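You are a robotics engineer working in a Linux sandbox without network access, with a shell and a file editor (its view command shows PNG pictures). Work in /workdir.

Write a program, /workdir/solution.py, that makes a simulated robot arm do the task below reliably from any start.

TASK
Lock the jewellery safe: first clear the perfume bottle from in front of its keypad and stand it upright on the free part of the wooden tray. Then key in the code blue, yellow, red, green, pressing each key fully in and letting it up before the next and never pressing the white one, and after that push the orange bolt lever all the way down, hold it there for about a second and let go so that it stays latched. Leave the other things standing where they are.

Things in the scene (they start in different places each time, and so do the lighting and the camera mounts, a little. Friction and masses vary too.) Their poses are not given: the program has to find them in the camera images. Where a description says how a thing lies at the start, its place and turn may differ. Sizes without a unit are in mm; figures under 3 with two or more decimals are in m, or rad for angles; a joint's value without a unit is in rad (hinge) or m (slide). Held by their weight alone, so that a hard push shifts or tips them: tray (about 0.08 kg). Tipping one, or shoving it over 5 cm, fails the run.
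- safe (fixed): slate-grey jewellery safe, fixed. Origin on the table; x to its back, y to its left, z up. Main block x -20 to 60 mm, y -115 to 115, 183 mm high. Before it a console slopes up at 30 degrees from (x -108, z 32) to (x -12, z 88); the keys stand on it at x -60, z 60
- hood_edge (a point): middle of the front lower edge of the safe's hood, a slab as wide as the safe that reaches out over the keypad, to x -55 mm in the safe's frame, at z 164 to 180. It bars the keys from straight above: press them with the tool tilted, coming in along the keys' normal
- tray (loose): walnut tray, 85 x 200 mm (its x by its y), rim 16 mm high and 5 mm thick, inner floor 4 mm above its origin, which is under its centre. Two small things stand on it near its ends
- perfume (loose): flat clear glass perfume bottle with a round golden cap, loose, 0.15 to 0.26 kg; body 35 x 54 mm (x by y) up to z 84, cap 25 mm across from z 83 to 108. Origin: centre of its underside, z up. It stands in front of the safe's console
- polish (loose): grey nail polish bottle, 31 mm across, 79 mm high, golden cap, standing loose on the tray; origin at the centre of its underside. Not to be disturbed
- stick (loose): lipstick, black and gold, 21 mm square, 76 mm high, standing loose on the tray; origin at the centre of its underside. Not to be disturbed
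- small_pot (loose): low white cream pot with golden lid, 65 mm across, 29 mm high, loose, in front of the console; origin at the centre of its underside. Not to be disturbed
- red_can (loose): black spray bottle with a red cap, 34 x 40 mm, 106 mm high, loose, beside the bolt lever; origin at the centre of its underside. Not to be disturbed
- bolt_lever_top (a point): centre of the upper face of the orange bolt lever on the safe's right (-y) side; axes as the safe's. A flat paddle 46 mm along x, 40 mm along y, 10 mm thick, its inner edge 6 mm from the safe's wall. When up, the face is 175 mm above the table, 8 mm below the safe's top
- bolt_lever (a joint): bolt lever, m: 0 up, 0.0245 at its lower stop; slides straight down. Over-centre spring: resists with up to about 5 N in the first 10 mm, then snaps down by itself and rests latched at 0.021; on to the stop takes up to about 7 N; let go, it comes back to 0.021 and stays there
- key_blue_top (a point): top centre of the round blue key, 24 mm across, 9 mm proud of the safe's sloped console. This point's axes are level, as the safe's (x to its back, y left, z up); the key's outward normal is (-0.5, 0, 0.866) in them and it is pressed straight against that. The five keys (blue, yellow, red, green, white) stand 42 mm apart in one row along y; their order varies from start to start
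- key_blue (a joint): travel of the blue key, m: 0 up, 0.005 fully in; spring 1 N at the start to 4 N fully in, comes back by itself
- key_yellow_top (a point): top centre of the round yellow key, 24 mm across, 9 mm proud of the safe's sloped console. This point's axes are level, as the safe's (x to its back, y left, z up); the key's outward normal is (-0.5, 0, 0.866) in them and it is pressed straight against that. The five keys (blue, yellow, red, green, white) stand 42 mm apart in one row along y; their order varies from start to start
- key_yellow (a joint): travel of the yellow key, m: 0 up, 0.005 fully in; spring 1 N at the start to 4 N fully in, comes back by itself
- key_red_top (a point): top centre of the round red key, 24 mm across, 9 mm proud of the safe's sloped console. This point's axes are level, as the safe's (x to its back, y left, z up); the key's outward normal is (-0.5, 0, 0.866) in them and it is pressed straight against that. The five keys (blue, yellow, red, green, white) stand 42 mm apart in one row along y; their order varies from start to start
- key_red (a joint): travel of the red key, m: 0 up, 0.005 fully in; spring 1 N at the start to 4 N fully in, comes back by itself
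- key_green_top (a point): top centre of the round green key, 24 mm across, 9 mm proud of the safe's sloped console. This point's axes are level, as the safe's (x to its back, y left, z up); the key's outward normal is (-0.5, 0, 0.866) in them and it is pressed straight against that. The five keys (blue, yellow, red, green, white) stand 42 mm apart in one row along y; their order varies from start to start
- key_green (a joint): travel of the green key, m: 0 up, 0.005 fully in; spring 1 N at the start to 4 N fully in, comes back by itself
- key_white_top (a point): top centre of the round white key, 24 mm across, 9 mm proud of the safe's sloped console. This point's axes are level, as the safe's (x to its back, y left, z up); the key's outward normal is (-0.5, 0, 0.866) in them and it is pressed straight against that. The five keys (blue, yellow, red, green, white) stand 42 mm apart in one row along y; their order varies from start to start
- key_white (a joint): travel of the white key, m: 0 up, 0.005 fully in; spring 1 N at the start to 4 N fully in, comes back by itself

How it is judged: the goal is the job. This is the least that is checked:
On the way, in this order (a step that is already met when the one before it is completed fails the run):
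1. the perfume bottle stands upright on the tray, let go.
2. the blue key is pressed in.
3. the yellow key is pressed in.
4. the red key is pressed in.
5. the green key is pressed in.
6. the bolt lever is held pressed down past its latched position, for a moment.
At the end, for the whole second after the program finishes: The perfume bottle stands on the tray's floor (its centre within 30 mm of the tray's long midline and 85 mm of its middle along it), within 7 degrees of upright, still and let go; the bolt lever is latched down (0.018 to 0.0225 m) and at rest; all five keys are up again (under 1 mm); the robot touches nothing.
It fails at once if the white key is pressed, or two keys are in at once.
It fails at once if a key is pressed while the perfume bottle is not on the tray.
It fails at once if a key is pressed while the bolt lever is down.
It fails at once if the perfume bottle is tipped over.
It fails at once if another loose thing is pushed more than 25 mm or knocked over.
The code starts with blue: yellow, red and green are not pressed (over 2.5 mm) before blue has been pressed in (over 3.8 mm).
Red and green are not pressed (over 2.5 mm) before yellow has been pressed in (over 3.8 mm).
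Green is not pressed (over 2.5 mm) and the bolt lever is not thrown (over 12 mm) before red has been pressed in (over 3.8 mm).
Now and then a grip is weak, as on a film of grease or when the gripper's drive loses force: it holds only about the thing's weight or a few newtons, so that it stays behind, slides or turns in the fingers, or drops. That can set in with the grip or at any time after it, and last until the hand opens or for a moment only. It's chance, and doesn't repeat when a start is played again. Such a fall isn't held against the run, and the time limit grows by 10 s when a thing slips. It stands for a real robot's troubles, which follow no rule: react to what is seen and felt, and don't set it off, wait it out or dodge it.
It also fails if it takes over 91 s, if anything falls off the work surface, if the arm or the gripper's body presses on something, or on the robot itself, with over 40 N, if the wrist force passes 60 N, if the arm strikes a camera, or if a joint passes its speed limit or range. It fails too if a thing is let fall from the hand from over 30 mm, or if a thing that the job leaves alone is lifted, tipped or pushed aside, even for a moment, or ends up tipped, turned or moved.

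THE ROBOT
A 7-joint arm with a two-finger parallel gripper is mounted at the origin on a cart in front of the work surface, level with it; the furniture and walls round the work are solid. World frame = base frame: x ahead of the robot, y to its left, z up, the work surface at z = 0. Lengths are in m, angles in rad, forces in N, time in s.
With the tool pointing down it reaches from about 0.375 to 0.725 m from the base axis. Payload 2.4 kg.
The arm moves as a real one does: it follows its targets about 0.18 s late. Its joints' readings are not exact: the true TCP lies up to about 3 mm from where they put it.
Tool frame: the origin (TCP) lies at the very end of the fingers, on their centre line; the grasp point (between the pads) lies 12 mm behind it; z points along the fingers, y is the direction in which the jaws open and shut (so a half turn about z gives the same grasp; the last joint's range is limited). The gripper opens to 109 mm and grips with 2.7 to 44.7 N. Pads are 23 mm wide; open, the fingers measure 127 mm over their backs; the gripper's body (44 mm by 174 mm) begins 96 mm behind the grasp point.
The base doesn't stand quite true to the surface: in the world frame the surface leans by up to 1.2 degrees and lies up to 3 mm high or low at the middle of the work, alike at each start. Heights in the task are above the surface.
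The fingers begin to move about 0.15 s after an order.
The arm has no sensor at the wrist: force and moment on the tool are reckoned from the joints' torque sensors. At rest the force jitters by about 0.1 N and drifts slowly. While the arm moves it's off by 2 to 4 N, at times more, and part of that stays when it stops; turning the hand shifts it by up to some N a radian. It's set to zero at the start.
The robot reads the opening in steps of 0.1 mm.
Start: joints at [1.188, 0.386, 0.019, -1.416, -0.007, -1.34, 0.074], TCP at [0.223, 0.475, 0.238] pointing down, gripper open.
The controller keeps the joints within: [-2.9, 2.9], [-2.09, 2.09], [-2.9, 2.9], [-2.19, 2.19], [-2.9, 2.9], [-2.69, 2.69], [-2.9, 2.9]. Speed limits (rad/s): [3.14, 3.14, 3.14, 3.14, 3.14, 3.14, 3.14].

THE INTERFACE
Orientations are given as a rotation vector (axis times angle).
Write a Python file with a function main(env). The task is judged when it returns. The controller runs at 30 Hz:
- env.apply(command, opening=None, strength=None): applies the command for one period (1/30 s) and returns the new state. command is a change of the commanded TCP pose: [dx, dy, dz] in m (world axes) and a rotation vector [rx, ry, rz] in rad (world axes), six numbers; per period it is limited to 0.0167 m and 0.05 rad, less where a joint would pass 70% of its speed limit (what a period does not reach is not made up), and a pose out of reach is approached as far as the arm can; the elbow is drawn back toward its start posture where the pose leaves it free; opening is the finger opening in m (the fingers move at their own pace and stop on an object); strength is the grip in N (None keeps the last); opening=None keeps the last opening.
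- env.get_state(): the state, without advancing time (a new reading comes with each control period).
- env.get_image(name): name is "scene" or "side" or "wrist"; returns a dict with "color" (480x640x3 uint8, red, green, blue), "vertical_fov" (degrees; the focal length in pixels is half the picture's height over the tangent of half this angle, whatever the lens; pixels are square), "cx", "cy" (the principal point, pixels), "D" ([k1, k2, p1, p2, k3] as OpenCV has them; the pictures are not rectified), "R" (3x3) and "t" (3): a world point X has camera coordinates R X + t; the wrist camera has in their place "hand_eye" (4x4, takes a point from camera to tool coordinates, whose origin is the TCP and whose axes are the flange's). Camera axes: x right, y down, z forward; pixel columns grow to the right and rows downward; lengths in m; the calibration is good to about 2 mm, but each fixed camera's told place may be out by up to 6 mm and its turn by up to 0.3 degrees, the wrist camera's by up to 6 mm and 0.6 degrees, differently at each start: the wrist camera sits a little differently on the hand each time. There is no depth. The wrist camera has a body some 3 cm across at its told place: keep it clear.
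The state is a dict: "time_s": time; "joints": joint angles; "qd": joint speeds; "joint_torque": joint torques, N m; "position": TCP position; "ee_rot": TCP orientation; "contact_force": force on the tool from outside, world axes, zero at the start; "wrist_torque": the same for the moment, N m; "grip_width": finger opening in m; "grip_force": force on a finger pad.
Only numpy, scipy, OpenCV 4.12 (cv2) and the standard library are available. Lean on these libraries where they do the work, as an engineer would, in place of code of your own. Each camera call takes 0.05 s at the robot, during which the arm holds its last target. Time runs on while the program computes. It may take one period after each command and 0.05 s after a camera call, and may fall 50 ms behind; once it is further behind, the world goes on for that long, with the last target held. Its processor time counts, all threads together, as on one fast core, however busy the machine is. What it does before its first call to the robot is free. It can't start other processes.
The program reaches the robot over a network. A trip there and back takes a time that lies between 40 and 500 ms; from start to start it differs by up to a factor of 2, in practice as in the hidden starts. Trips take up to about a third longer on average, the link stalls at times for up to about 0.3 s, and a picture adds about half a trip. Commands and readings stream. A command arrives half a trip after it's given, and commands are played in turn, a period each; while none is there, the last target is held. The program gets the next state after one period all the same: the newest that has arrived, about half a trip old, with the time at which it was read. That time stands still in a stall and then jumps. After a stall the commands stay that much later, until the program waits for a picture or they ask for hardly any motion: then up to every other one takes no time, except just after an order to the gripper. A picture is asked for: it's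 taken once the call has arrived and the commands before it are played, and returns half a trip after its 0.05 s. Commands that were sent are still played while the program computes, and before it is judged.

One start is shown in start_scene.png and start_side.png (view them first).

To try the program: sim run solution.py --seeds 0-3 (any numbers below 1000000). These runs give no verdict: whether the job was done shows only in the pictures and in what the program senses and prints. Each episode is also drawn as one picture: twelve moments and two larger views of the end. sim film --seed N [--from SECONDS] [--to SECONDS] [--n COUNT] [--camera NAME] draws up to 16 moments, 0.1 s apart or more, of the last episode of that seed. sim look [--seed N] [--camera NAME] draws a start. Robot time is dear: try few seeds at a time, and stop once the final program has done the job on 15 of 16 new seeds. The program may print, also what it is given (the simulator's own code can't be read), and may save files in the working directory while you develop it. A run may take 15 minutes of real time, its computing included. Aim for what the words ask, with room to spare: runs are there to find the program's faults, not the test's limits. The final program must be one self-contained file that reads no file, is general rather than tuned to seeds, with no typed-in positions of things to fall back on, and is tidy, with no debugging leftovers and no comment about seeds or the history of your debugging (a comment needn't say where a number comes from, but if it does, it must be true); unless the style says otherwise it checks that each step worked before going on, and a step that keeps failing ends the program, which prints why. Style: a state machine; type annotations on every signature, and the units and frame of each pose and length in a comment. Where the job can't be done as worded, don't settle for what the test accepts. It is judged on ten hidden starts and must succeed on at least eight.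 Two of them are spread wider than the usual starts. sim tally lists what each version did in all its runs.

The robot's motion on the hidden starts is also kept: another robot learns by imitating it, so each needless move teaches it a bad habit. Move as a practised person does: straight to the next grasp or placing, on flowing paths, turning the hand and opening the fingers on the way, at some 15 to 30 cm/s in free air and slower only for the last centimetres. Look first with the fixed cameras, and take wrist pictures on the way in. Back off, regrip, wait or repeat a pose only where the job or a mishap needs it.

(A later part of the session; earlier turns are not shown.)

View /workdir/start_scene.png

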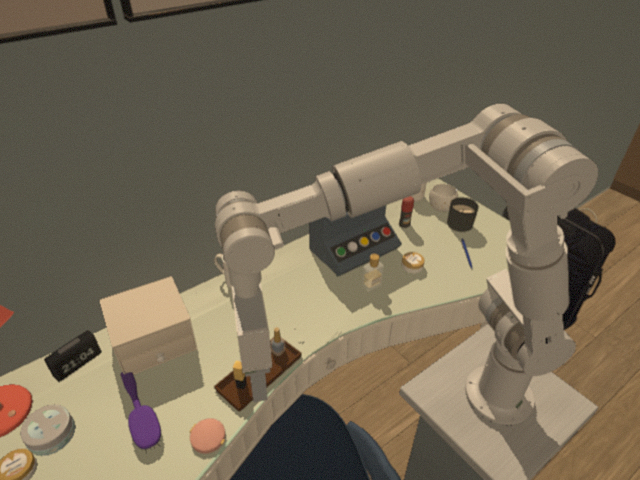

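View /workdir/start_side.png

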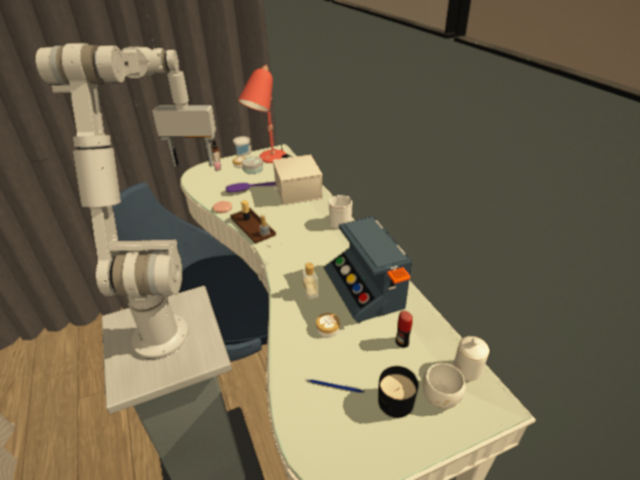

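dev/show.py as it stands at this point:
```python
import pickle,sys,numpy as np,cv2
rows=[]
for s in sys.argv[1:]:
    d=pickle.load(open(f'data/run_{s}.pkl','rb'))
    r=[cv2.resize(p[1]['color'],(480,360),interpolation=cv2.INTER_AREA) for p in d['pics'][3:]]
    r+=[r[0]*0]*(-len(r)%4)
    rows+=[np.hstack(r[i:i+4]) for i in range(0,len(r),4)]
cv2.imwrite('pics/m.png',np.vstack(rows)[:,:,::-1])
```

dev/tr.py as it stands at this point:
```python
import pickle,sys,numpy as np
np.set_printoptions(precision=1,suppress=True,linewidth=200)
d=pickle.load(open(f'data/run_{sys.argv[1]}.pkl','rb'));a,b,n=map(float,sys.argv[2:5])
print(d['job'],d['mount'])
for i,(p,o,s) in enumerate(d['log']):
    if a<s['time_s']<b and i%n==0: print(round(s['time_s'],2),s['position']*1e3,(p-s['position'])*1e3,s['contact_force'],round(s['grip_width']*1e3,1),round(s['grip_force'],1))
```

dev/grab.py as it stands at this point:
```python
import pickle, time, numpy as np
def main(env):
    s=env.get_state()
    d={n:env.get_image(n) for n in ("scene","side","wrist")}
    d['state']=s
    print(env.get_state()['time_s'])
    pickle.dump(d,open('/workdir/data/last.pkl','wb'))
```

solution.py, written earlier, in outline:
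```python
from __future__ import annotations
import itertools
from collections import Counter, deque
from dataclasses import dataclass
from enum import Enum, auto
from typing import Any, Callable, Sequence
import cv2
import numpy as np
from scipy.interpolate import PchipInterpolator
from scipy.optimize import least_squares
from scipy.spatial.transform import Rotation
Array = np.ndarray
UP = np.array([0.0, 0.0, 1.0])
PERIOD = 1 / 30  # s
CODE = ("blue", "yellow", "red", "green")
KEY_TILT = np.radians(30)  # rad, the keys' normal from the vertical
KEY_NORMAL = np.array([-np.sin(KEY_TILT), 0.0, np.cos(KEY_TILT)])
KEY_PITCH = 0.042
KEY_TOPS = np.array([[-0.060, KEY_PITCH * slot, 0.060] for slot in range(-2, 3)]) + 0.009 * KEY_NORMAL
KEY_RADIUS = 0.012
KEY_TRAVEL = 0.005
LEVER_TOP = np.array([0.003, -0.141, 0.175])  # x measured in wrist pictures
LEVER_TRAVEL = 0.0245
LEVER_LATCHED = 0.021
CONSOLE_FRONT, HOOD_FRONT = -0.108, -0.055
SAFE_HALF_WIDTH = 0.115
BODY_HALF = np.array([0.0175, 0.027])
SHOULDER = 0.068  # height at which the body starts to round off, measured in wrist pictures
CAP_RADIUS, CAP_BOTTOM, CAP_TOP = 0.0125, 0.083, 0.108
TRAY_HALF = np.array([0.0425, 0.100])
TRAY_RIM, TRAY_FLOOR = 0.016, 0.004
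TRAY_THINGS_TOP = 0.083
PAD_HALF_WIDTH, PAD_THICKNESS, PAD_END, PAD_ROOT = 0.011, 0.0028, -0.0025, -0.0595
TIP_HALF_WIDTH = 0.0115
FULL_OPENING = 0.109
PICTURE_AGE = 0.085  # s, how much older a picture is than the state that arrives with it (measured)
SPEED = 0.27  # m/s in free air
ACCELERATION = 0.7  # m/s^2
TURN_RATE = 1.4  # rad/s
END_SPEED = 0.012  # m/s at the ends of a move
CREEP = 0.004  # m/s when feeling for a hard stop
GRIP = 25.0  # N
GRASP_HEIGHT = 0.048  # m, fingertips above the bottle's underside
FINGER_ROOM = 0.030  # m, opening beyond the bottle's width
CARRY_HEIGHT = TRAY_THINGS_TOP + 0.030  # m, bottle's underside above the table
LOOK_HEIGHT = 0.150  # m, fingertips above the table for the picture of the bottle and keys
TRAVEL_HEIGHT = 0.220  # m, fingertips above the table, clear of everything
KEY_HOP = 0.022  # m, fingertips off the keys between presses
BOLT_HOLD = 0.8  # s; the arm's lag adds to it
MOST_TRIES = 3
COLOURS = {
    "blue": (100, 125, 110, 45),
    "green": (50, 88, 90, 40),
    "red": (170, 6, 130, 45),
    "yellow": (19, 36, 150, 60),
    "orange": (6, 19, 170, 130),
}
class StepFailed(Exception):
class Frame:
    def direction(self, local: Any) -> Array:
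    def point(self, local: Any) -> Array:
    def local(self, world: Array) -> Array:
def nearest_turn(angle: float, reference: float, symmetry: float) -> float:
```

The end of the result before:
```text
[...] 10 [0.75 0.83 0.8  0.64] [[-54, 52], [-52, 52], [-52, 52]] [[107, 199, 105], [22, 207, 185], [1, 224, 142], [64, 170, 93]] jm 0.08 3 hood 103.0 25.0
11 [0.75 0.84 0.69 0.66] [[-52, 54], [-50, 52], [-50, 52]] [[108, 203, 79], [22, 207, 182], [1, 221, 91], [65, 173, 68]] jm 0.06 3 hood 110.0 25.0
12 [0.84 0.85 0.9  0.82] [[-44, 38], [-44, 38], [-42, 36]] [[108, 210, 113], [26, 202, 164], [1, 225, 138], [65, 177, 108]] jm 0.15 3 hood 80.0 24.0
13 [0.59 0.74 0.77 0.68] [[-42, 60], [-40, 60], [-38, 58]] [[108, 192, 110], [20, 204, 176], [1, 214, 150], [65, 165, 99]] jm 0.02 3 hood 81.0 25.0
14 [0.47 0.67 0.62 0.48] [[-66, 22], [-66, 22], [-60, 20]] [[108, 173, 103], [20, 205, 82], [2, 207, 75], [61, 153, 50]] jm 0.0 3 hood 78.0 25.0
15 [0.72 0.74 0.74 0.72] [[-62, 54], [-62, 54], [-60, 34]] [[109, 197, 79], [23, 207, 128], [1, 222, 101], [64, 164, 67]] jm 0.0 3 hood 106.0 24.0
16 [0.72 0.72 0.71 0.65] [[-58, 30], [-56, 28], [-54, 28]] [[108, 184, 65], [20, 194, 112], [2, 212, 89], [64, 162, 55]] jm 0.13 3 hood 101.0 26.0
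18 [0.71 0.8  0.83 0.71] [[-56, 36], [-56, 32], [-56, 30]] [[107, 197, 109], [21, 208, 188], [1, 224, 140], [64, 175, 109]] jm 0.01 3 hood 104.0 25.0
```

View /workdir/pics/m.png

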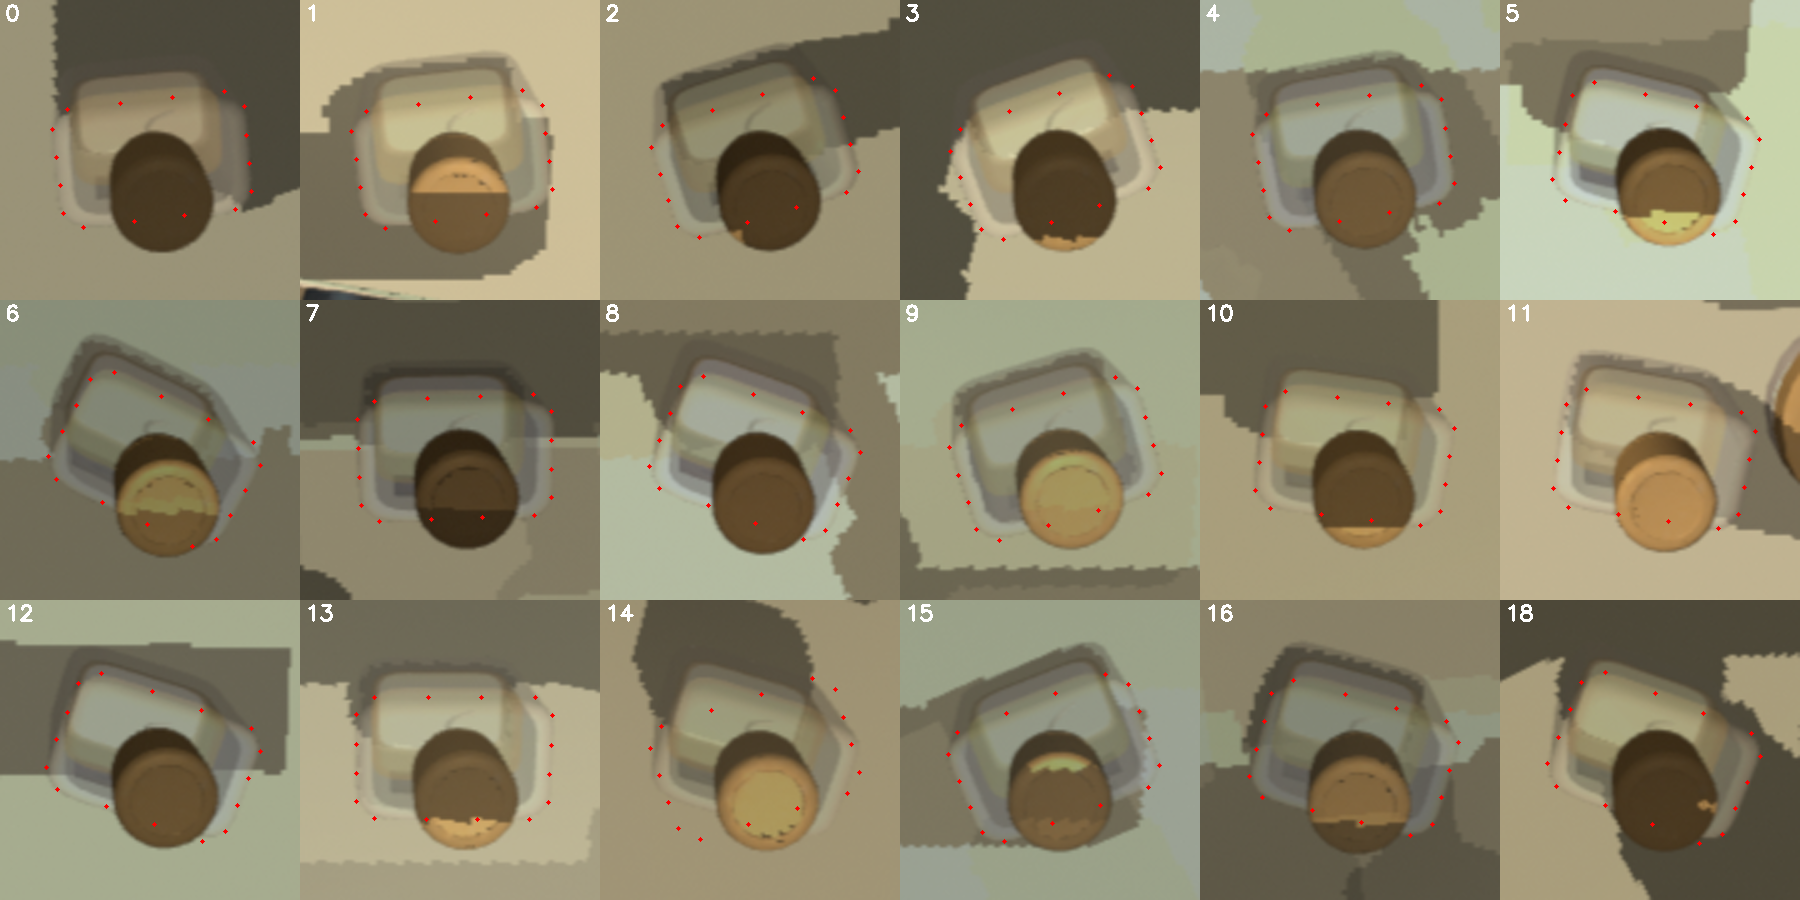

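```bash
cd /workdir; python3 dev/show.py 14; python3 - <<'E'
import pickle,numpy as np
np.set_printoptions(precision=2,suppress=True,linewidth=200)
for s in (0,3,14,15,18):
    L=pickle.load(open(f'data/run_{s}.pkl','rb'))['log'];q=np.array([l[2]['joints'] for l in L]);i=np.abs(q[:,3]).argmax()
    k=np.abs(q[:,3])>2.17
    print(s,L[i][2]['time_s'],q[i],L[i][2]['position'],np.hypot(*L[i][2]['position'][:2]),[round(l[2]['time_s'],1) for l,kk in zip(L,k) if kk][::4],q.min(0),q.max(0),(L[-1][0]-L[-1][2]['position'])*1e3)
E
python3 dev/tr.py 14 5.5 7.5 2
```

View /workdir/pics/m.png

```text
0 21.3667 [ 0.48  0.49 -0.47 -2.14 -0.09 -0.08  0.53] [ 0.52 -0.05  0.07] 0.5271244837257388 [] [ 0.13  0.22 -0.68 -2.14 -0.19 -1.34 -0.94] [ 1.19  0.71  0.32 -1.33  0.11 -0.05  0.81] [ 0.56  1.22 24.45]
3 19.1167 [ 0.    0.37 -0.01 -2.18  1.03 -0.17 -1.27] [0.5  0.02 0.06] 0.5051804902672419 [18.1, 18.3, 18.4, 18.5, 18.7, 18.8, 18.9, 19.0, 19.2, 19.3, 19.5] [-0.4   0.18 -0.34 -2.18 -0.09 -1.34 -1.44] [ 1.19  0.58  0.17 -1.42  1.04 -0.17  0.08] [-0.36  1.66  6.91]
14 22.3167 [-0.22  0.35 -0.2  -2.19  1.16 -0.43 -1.73] [ 0.46 -0.08  0.07] 0.4648430428475627 [21.9, 22.1, 22.2, 22.4, 22.5, 22.6, 22.8, 22.9, 23.0, 23.2, 23.3, 23.4, 23.6] [-0.71  0.15 -0.4  -2.19 -0.1  -1.34 -1.78] [ 1.19  0.54  0.23 -1.42  1.21 -0.42  0.08] [-0.59  1.08  6.17]
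15 20.175 [ 0.49  0.5  -0.61 -2.19  0.7  -0.08 -0.23] [ 0.47 -0.1   0.06] 0.4769688882421198 [14.1, 14.2, 14.4, 14.5, 14.6, 14.8, 14.9, 15.0, 15.2, 15.3, 15.4, 15.6, 15.7, 15.8, 16.0, 16.1, 16.2, 16.4, 18.3, 18.5, 18.6, 18.7, 18.9, 19.0, 19.1, 19.3, 19.4, 19.5, 19.7, 19.8, 19.9, 20.1, 20.2, 20.3] [ 0.25  0.27 -1.24 -2.19 -0.18 -1.34 -0.55] [ 1.19  0.73  0.27 -1.42  0.73 -0.04  0.69] [0.09 1.5  8.27]
18 22.3417 [ 0.52  0.51 -0.59 -2.18 -0.01 -0.07  0.57] [ 0.49 -0.1   0.07] 0.5024286113225424 [22.1, 22.3, 22.4, 22.6, 22.7, 22.8, 22.9, 23.1, 23.2, 23.4, 23.5, 23.6, 23.8, 23.9, 24.0] [ 0.18  0.23 -0.9  -2.18 -0.22 -1.35 -0.68] [ 1.19  0.7   0.38 -1.3   0.18 -0.04  0.96] [0.24 1.36 8.68]
{'keys_left': [], 'key_depth_error': np.float64(0.0009237773754496503), 'safe': (array([ 0.5, -0.1, -0. ]), np.float64(0.29439075677340343)), 'tray': (array([ 0.4,  0.3, -0. ]), np.float64(0.23390873937202755)), 'bottle': (array([ 0.4, -0.2, -0. ]), 0.5759586531581288), 'lever_up': array([ 0.6, -0.3,  0.2]), 'spot': array([0.4, 0.2, 0. ]), 'slots': {'blue': 0, 'yellow': 2, 'red': 4, 'green': 3}, 'width': 0.05688, 'hold_offset': array([0., 0., 0.])} [ 0. -0.  0.]
5.55 [ 392.6 -188.3  149.4] [ -0.    0.6 -30.6] [-0.3 -0.8 -1.4] 105.7 0.0
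5.62 [ 392.8 -188.6  144.4] [  0.1   0.9 -36. ] [-0.8  1.9 -1.8] 96.5 0.0
5.69 [ 392.9 -188.6  137.6] [  0.2   1.  -39.5] [ 0.6 -0.   1. ] 87.8 0.0
5.76 [ 393.2 -188.7  129.2] [  0.    1.1 -41.6] [0.  0.4 0.5] 85.0 0.0
5.83 [ 393.5 -188.6  119.7] [ -0.2   1.1 -42.5] [-0.6 -0.4 -0.8] 84.2 0.0
5.89 [ 393.7 -188.6  109.7] [ -0.4   1.1 -41.9] [-0.1  0.7  0.4] 84.1 0.0
5.95 [ 393.8 -188.6  100.8] [ -0.6   1.  -40. ] [ 1.   0.7 -0.1] 84.0 0.0
6.02 [ 393.9 -188.6   90.5] [ -0.7   1.  -35. ] [-0.4 -0.   0.8] 84.0 0.0
6.09 [ 393.9 -188.7   79.3] [ -0.6   1.1 -27.7] [-0.1  0.9 -0.6] 84.0 0.0
6.16 [ 393.7 -188.8   70.7] [ -0.4   1.2 -22. ] [-0.5  1.  -0.8] 84.0 0.0
6.21 [ 393.7 -188.7   65.2] [ -0.4   1.2 -18.8] [-0.2  1.3 -0.1] 84.0 0.0
6.28 [ 393.7 -188.7   58.8] [ -0.4   1.1 -14. ] [-1.5  0.8  1.2] 84.0 0.0
6.35 [ 393.8 -188.7   54.5] [ -0.5   1.1 -10.9] [-1.7  0.5  0.2] 84.0 0.0
6.41 [ 393.9 -188.7   51.7] [-0.6  1.1 -9. ] [-0.5  0.8 -0.6] 84.0 0.0
6.48 [ 393.9 -188.7   48.9] [-0.6  1.1 -6.2] [-1.1  0.9 -0.1] 84.0 0.0
6.55 [ 394.  -188.7   47.1] [-0.7  1.1 -4.4] [-0.2  0.8 -0.7] 84.0 0.0
6.62 [ 394.  -188.6   45.6] [-0.7  1.1 -2.9] [-0.   1.6  0. ] 84.0 0.0
6.68 [ 394.  -188.5   45. ] [-0.7  1.  -2.2] [-0.2  1.8  0.1] 83.8 0.0
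6.76 [ 394.1 -188.4   44.6] [-0.8  0.9 -1.8] [-0.4  2.   0. ] 77.0 0.0
6.83 [ 394.1 -188.5   44.4] [-0.8  1.  -1.7] [-0.6  1.4 -0.4] 68.1 0.0
6.88 [ 394.  -188.5   44.3] [-0.7  1.  -1.6] [-0.7  1.6 -0.2] 59.6 0.0
6.95 [ 393.9 -188.5   44.3] [-0.6  0.9 -1.5] [-1.4  1.4  2.3] 56.9 25.0
7.03 [ 393.9 -188.5   44.2] [-0.7  0.9 -1.5] [-1.9  1.7  4.8] 56.9 25.0
7.09 [ 393.9 -188.5   44.2] [-0.7  0.9  0.9] [-2.5  1.8  6.7] 56.9 25.0
7.16 [ 393.9 -188.5   44.2] [-0.7  0.9  6.3] [-2.7  2.2  8.9] 56.9 25.0
7.22 [ 393.9 -188.5   44.2] [-0.7  0.9 14.9] [-2.6  2.2  9.4] 56.9 25.0
7.29 [ 393.9 -188.5   44.3] [-0.6  0.9 26.4] [-0.5  0.5 -3. ] 56.9 25.0
7.33 [ 393.8 -188.6   45.1] [-0.5  1.  40.4] [-0.1 -0.3 -3.1] 56.9 25.0
7.42 [ 391.1 -187.4   50.9] [ 2.2 -0.1 52.2] [-1.   1.5 -4.5] 56.9 25.0
7.49 [ 391.4 -187.6   60.6] [ 1.8  0.4 58.5] [ 0.1  1.3 -3.8] 56.9 25.0
```

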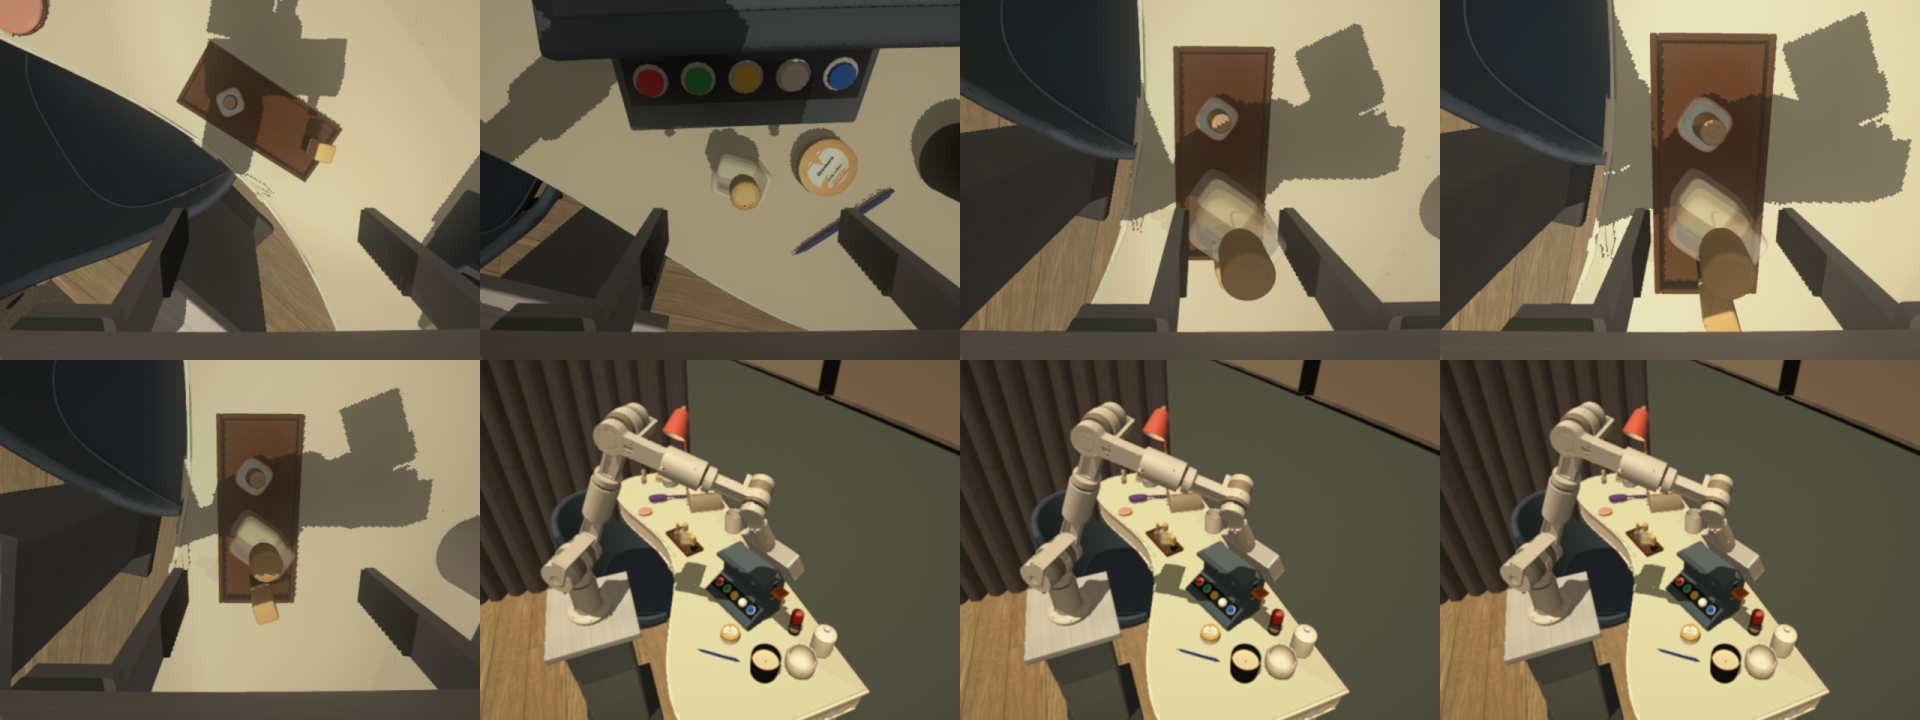

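```bash
cd /workdir; cat > dev/t6.py <<'E'
import pickle,sys,time
sys.path.insert(0,'.')
from solution import *
np.set_printoptions(precision=2,suppress=True,linewidth=220)
seeds=[0,1,2,3,4,5,6,7,8,9,10,11,12,13,14,15,16,18]
C=[];X=[];logs={}
for s in seeds:
    d=pickle.load(open(f'data/run_{s}.pkl','rb'));J=d['job'];V=[View(*v) for v in d['views']];logs[s]=d['log']
    B=fit_cap(V[1],J['bottle'][0],.06);C.append((s,V[1],B,fit_bottle_yaw(V[1],B) if s!=14 else J['bottle'][1]-np.radians(40)))
    if s not in(8,10):
        v=V[3];o=fit_cap(v,J['spot'],.012,.012);X.append((s,v,J['spot'] if o is None else o,J['tray'][1]+np.pi/2-(np.radians(40) if s==14 else 0)))
def sc(view,origin,zs,insets,k,capmask=True):
    poses=grid([*origin,0.],[0,0,0,np.pi/2],[1,1,1,np.radians(2)]);b=view.brightness();S=np.zeros(len(poses))
    for z,i in itertools.product(zs,insets):
        p,n=rectangle(BODY_HALF-i,.005,z,14);P=place(p.reshape(-1,3),poses)
        e=np.tanh(view.contrast(b,P,place(n.reshape(-1,3),poses*[0,0,0,1])*.0006)/k)
        if capmask: e*=view.sample(view._g,P)<.5
        S+=(e.reshape(len(poses),4,-1).mean(2)**2).sum(1)
    return poses[:,3],S
for c in C+X:c[1]._g=c[1].goldness()
for zs,ins in(((.002,.068),np.arange(0,.004,.0008)),((.002,.068),np.arange(0,.009,.001)),((.002,.024,.046,.068),np.arange(0,.007,.001)),((.012,.04,.068),np.arange(0,.009,.001))):
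  for k in(.012,.03,.06):
    for D in (C,X):
        E=[];M=[];t=time.time()
        for s,v,B,y in D:
            a,S=sc(v,B,zs,ins,k,False);e=np.degrees((a-y+np.pi/2)%np.pi-np.pi/2);E.append(e[S.argmax()]);M.append(S[abs(e)<10].max()/S[abs(e)>16].max())
        print(len(zs),len(ins),k,'maxerr',np.abs(E).max().round(),'margin min/med',np.min(M).round(2),D[np.argmin(M)][0],np.median(M).round(2),round((time.time()-t)/len(D),3),end=' | ')
    print()
R=[l[2] for s in seeds for l in logs[s][::10]];P=np.array([r['position'] for r in R]);Z=Rotation.from_rotvec([r['ee_rot'] for r in R]).apply([0,0,1]);q=np.array([r['joints'] for r in R])
def f(x): return np.linalg.norm(P-x[0]*Z-x[1]*UP,axis=1)-np.sqrt(x[2]**2+x[3]**2+2*x[2]*x[3]*np.cos(q[:,3]+x[4]))
r=least_squares(f,[.35,.3,.4,.41,0]);x=r.x;print(x.round(4).tolist(),np.abs(r.fun).max(),np.sqrt(x[2]**2+x[3]**2+2*x[2]*x[3]*np.cos(-2.19+x[4])))
for s in (14,15):
    print(s,[(round(l[2]['time_s'],1),(1e3*(l[0]-l[2]['position'])).round().tolist(),round(np.degrees(np.arccos(-Rotation.from_rotvec(l[2]['ee_rot']).apply([0,0,1])[2])),1)) for l in logs[s] if abs(l[2]['joints'][3])>2.18][::8])
E
python3 dev/t6.py
```

```text
2 5 0.012 maxerr 6.0 margin min/med 1.02 14 1.89 0.004 | 2 5 0.012 maxerr 5.0 margin min/med 1.4 14 1.65 0.004 | 
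2 5 0.03 maxerr 39.0 margin min/med 0.94 14 1.92 0.004 | 2 5 0.03 maxerr 5.0 margin min/med 1.47 3 1.68 0.004 | 
2 5 0.06 maxerr 39.0 margin min/med 0.85 14 1.79 0.004 | 2 5 0.06 maxerr 5.0 margin min/med 1.49 12 1.7 0.004 | 
2 9 0.012 maxerr 6.0 margin min/med 1.09 18 1.51 0.007 | 2 9 0.012 maxerr 5.0 margin min/med 1.27 14 2.0 0.007 | 
2 9 0.03 maxerr 5.0 margin min/med 1.09 14 1.59 0.007 | 2 9 0.03 maxerr 5.0 margin min/med 1.3 14 2.05 0.007 | 
2 9 0.06 maxerr 5.0 margin min/med 1.12 14 1.69 0.007 | 2 9 0.06 maxerr 5.0 margin min/med 1.33 14 2.05 0.007 | 
4 7 0.012 maxerr 5.0 margin min/med 1.02 14 1.48 0.011 | 4 7 0.012 maxerr 5.0 margin min/med 1.14 14 1.62 0.011 | 
4 7 0.03 maxerr 5.0 margin min/med 1.04 14 1.58 0.012 | 4 7 0.03 maxerr 5.0 margin min/med 1.16 14 1.65 0.012 | 
4 7 0.06 maxerr 5.0 margin min/med 1.12 14 1.62 0.011 | 4 7 0.06 maxerr 5.0 margin min/med 1.18 14 1.65 0.011 | 
3 9 0.012 maxerr 8.0 margin min/med 1.02 14 1.35 0.011 | 3 9 0.012 maxerr 5.0 margin min/med 1.05 14 1.68 0.011 | 
3 9 0.03 maxerr 5.0 margin min/med 1.03 14 1.42 0.011 | 3 9 0.03 maxerr 5.0 margin min/med 1.09 14 1.71 0.011 | 
3 9 0.06 maxerr 7.0 margin min/med 1.06 10 1.49 0.012 | 3 9 0.06 maxerr 5.0 margin min/med 1.12 14 1.67 0.011 | 
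[0.3157, 0.1705, 0.4641, 0.4038, -0.0387] 0.0347689819864222 0.38631398293222274
14 [(22.0, [4.0, 11.0, -19.0], np.float64(30.1)), (22.3, [3.0, -0.0, -12.0], np.float64(30.2)), (22.6, [-0.0, -1.0, -4.0], np.float64(30.2)), (22.8, [-0.0, -1.0, -3.0], np.float64(30.2)), (23.1, [-6.0, -2.0, 7.0], np.float64(30.2)), (23.4, [-3.0, -15.0, 16.0], np.float64(29.7))]
15 [(14.3, [14.0, -29.0, -30.0], np.float64(29.5)), (14.5, [10.0, -4.0, -24.0], np.float64(30.0)), (14.8, [4.0, 0.0, -12.0], np.float64(30.1)), (15.1, [1.0, 1.0, -5.0], np.float64(30.1)), (15.3, [-0.0, 1.0, -3.0], np.float64(30.1)), (15.6, [-0.0, 1.0, -3.0], np.float64(30.1)), (15.9, [-1.0, 1.0, -2.0], np.float64(30.1)), (16.1, [-9.0, 9.0, 17.0], np.float64(30.1)), (16.4, [12.0, 26.0, 5.0], np.float64(29.7)), (18.7, [4.0, -2.0, -14.0], np.float64(30.2)), (18.9, [1.0, 1.0, -6.0], np.float64(30.2)), (19.2, [-1.0, 2.0, -3.0], np.float64(30.2)), (19.5, [-1.0, 2.0, -3.0], np.float64(30.2)), (19.7, [-1.0, 2.0, -3.0], np.float64(30.2)), (20.0, [-8.0, 5.0, 11.0], np.float64(30.2)), (20.3, [7.0, 21.0, 12.0], np.float64(29.4))]
```

```bash
cd /workdir; cat > dev/t7.py <<'E'
exec(open('dev/t6.py').read().split('def sc(')[0])
ims=[]
for s,v,B,y in C:
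    g=grid([0,0,.06],[.042,.042,0],[.0003,.0003,1]);n=int(len(g)**.5);P=Frame(B,y).point(g).reshape(n,n,3)[::-1,::-1]
    a=v.sample(v.goldness(),P);b=v.sample(v.brightness(),P)
    ims.append(np.vstack([np.clip(128+(a-np.median(a))*700,0,255),np.clip(128+(b-np.median(b))*200,0,255)]).astype(np.uint8))
cv2.imwrite('pics/m.png',np.vstack([np.hstack(ims[i:i+6]) for i in range(0,18,6)]))
E
python3 dev/t7.py; for s in $(seq 20 59); do sim run dev/grab.py --seeds $s >/dev/null; mv data/last.pkl data/start_$s.pkl; done
```

View /workdir/pics/m.png

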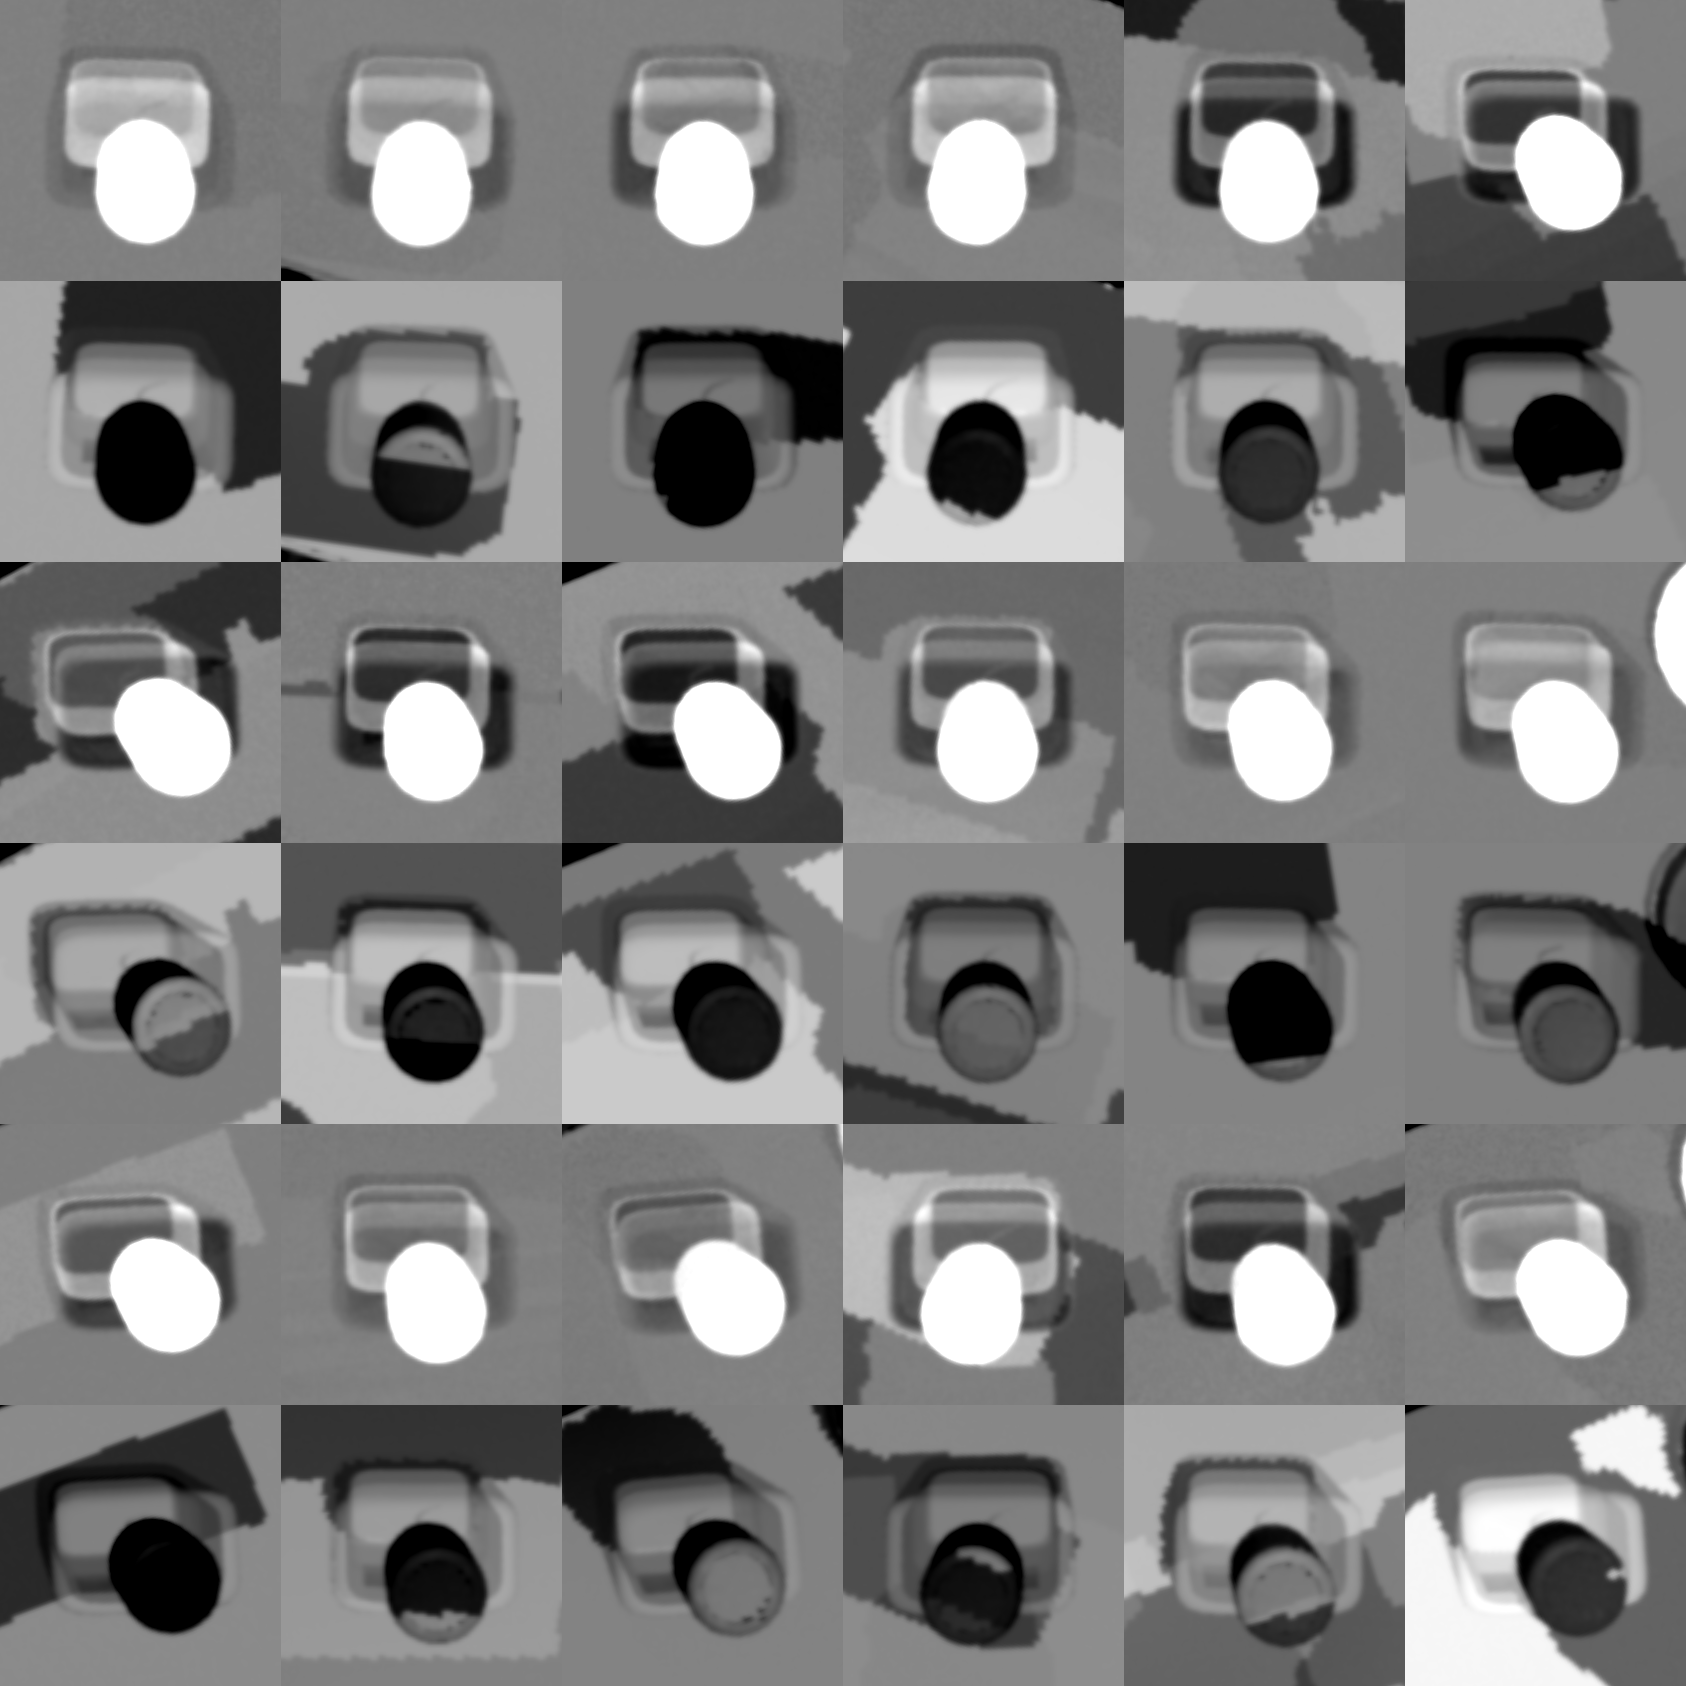

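```bash
cd /workdir; cat > dev/t8.py <<'E'
exec(open('dev/t6.py').read().split('def sc(')[0])
for c in C+X:c[1]._g=c[1].goldness();c[1]._b=c[1].brightness()
def sc(view,poses,half,z,f='_g',k=.03):
    p,n=rectangle(np.array(half),.004,z,14);P=place(p.reshape(-1,3),poses);o=place(n.reshape(-1,3),poses*[0,0,0,1])*.0008
    return (np.tanh(view.contrast(getattr(view,f),P,o)/k)*(view.sample(view._g,P-o)<.55)).mean(1)
R=[]
for z in np.arange(.004,.075,.004):
    b=max((np.mean([sc(v,np.array([[*B,y]]),(hx,hy),z)[0] for s,v,B,y in C]),hx,hy) for hx in np.arange(.011,.018,.001) for hy in np.arange(.020,.027,.001));print(round(z,3),np.array(b)*[1,1e3,1e3]);R.append((b,z))
def old(view,poses):
    S=0
    for z,i in itertools.product((.002,.068),np.arange(0,.009,.001)):
        p,n=rectangle(BODY_HALF-i,.005,z,14)
        e=np.tanh(view.contrast(view._b,place(p.reshape(-1,3),poses),place(n.reshape(-1,3),poses*[0,0,0,1])*.0006)/.05)
        S=S+(e.reshape(len(poses),4,-1).mean(2)**2).sum(1)
    return S/72
(_,hx,hy),z=max(R)
for w in(0,.5,1,2):
  for D in(C,X):
    E=[];M=[]
    for s,v,B,y in D:
        poses=grid([*B,0.],[0,0,0,np.pi/2],[1,1,1,np.radians(1)]);S=sc(v,poses,(hx,hy),z)+w*old(v,poses);S=S-np.median(S)
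        e=np.degrees((poses[:,3]-y+np.pi/2)%np.pi-np.pi/2);E.append(e[S.argmax()]);M.append(S[abs(e)<10].max()/S[abs(e)>16].max())
    print(w,np.array(E).round(),np.array(M).round(1))
E
python3 dev/t8.py
```

```text
0.004 [ 0.17 14.   24.  ]
0.008 [ 0.24 15.   24.  ]
0.012 [ 0.31 15.   24.  ]
0.016 [ 0.34 16.   24.  ]
0.02 [ 0.35 17.   24.  ]
0.024 [ 0.42 11.   25.  ]
0.028 [ 0.51 12.   24.  ]
0.032 [ 0.55 13.   24.  ]
0.036 [ 0.58 14.   23.  ]
0.04 [ 0.64 14.   23.  ]
0.044 [ 0.58 15.   23.  ]
0.048 [ 0.47 16.   22.  ]
0.052 [ 0.41 17.   22.  ]
0.056 [ 0.38 17.   21.  ]
0.06 [ 0.26 17.   21.  ]
0.064 [ 0.11 17.   21.  ]
0.068 [ 0.12 11.   20.  ]
0.072 [ 0.18 11.   20.  ]
0 [-1. -2.  2. -1.  0.  2.  2. -2.  3.  1.  1. -1.  7.  1.  7.  0.  0.  5.] [3.6 3.8 3.1 3.1 3.6 1.6 3.1 2.9 2.1 2.6 2.4 3.1 2.2 2.6 2.3 3.2 2.9 1.7]
0 [ 0.  0.  5. -1.  1. -1.  3.  3.  2.  3.  4.  1.  6.  2.  1.  1.] [3.2 3.  2.4 2.5 3.  3.2 2.6 3.4 2.2 2.7 2.2 3.  1.7 4.5 3.  1.7]
0.5 [-1. -2. -1. -1.  0.  2.  2. -2.  3.  0.  1. -1.  5.  0.  7.  0.  0.  5.] [3.4 3.7 3.2 3.3 3.7 1.9 3.7 3.1 2.3 2.7 2.6 3.1 2.6 2.6 2.3 3.6 2.9 1.7]
0.5 [ 0.  0.  5. -1.  1. -1.  3.  1.  2.  2.  4.  1.  6.  2.  1.  1.] [3.4 3.1 2.6 2.6 3.2 3.5 2.7 3.6 2.4 2.7 2.3 3.2 1.7 4.7 3.3 1.8]
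1 [-1. -2. -1. -1.  0.  1.  2. -2.  3.  0.  1. -1.  5.  0.  7.  0.  1.  5.] [3.3 3.7 3.3 3.4 3.8 2.  4.3 3.2 2.2 2.8 2.5 3.  2.9 2.6 2.3 3.8 2.9 1.7]
1 [ 0.  0.  3. -1.  1. -1.  2.  0.  1.  2.  4.  1.  6.  2.  1.  2.] [3.5 3.1 2.7 2.7 3.4 3.7 2.8 3.8 2.6 2.7 2.5 3.4 1.7 4.8 3.4 1.9]
2 [-1. -2. -1. -1.  0.  1.  2. -2.  3. -1.  1. -1.  5.  0.  7.  0.  1.  5.] [3.1 3.7 3.3 3.7 4.1 2.3 5.5 3.5 2.  3.  2.3 2.8 3.1 2.5 2.3 4.3 3.  1.7]
2 [-1.  0.  1. -0.  1. -1.  1. -1.  1.  1.  3.  1.  6.  1. -0.  2.] [3.5 3.1 3.1 2.9 3.6 4.  3.  4.1 2.9 2.7 2.7 3.5 1.8 4.9 3.6 2. ]
```

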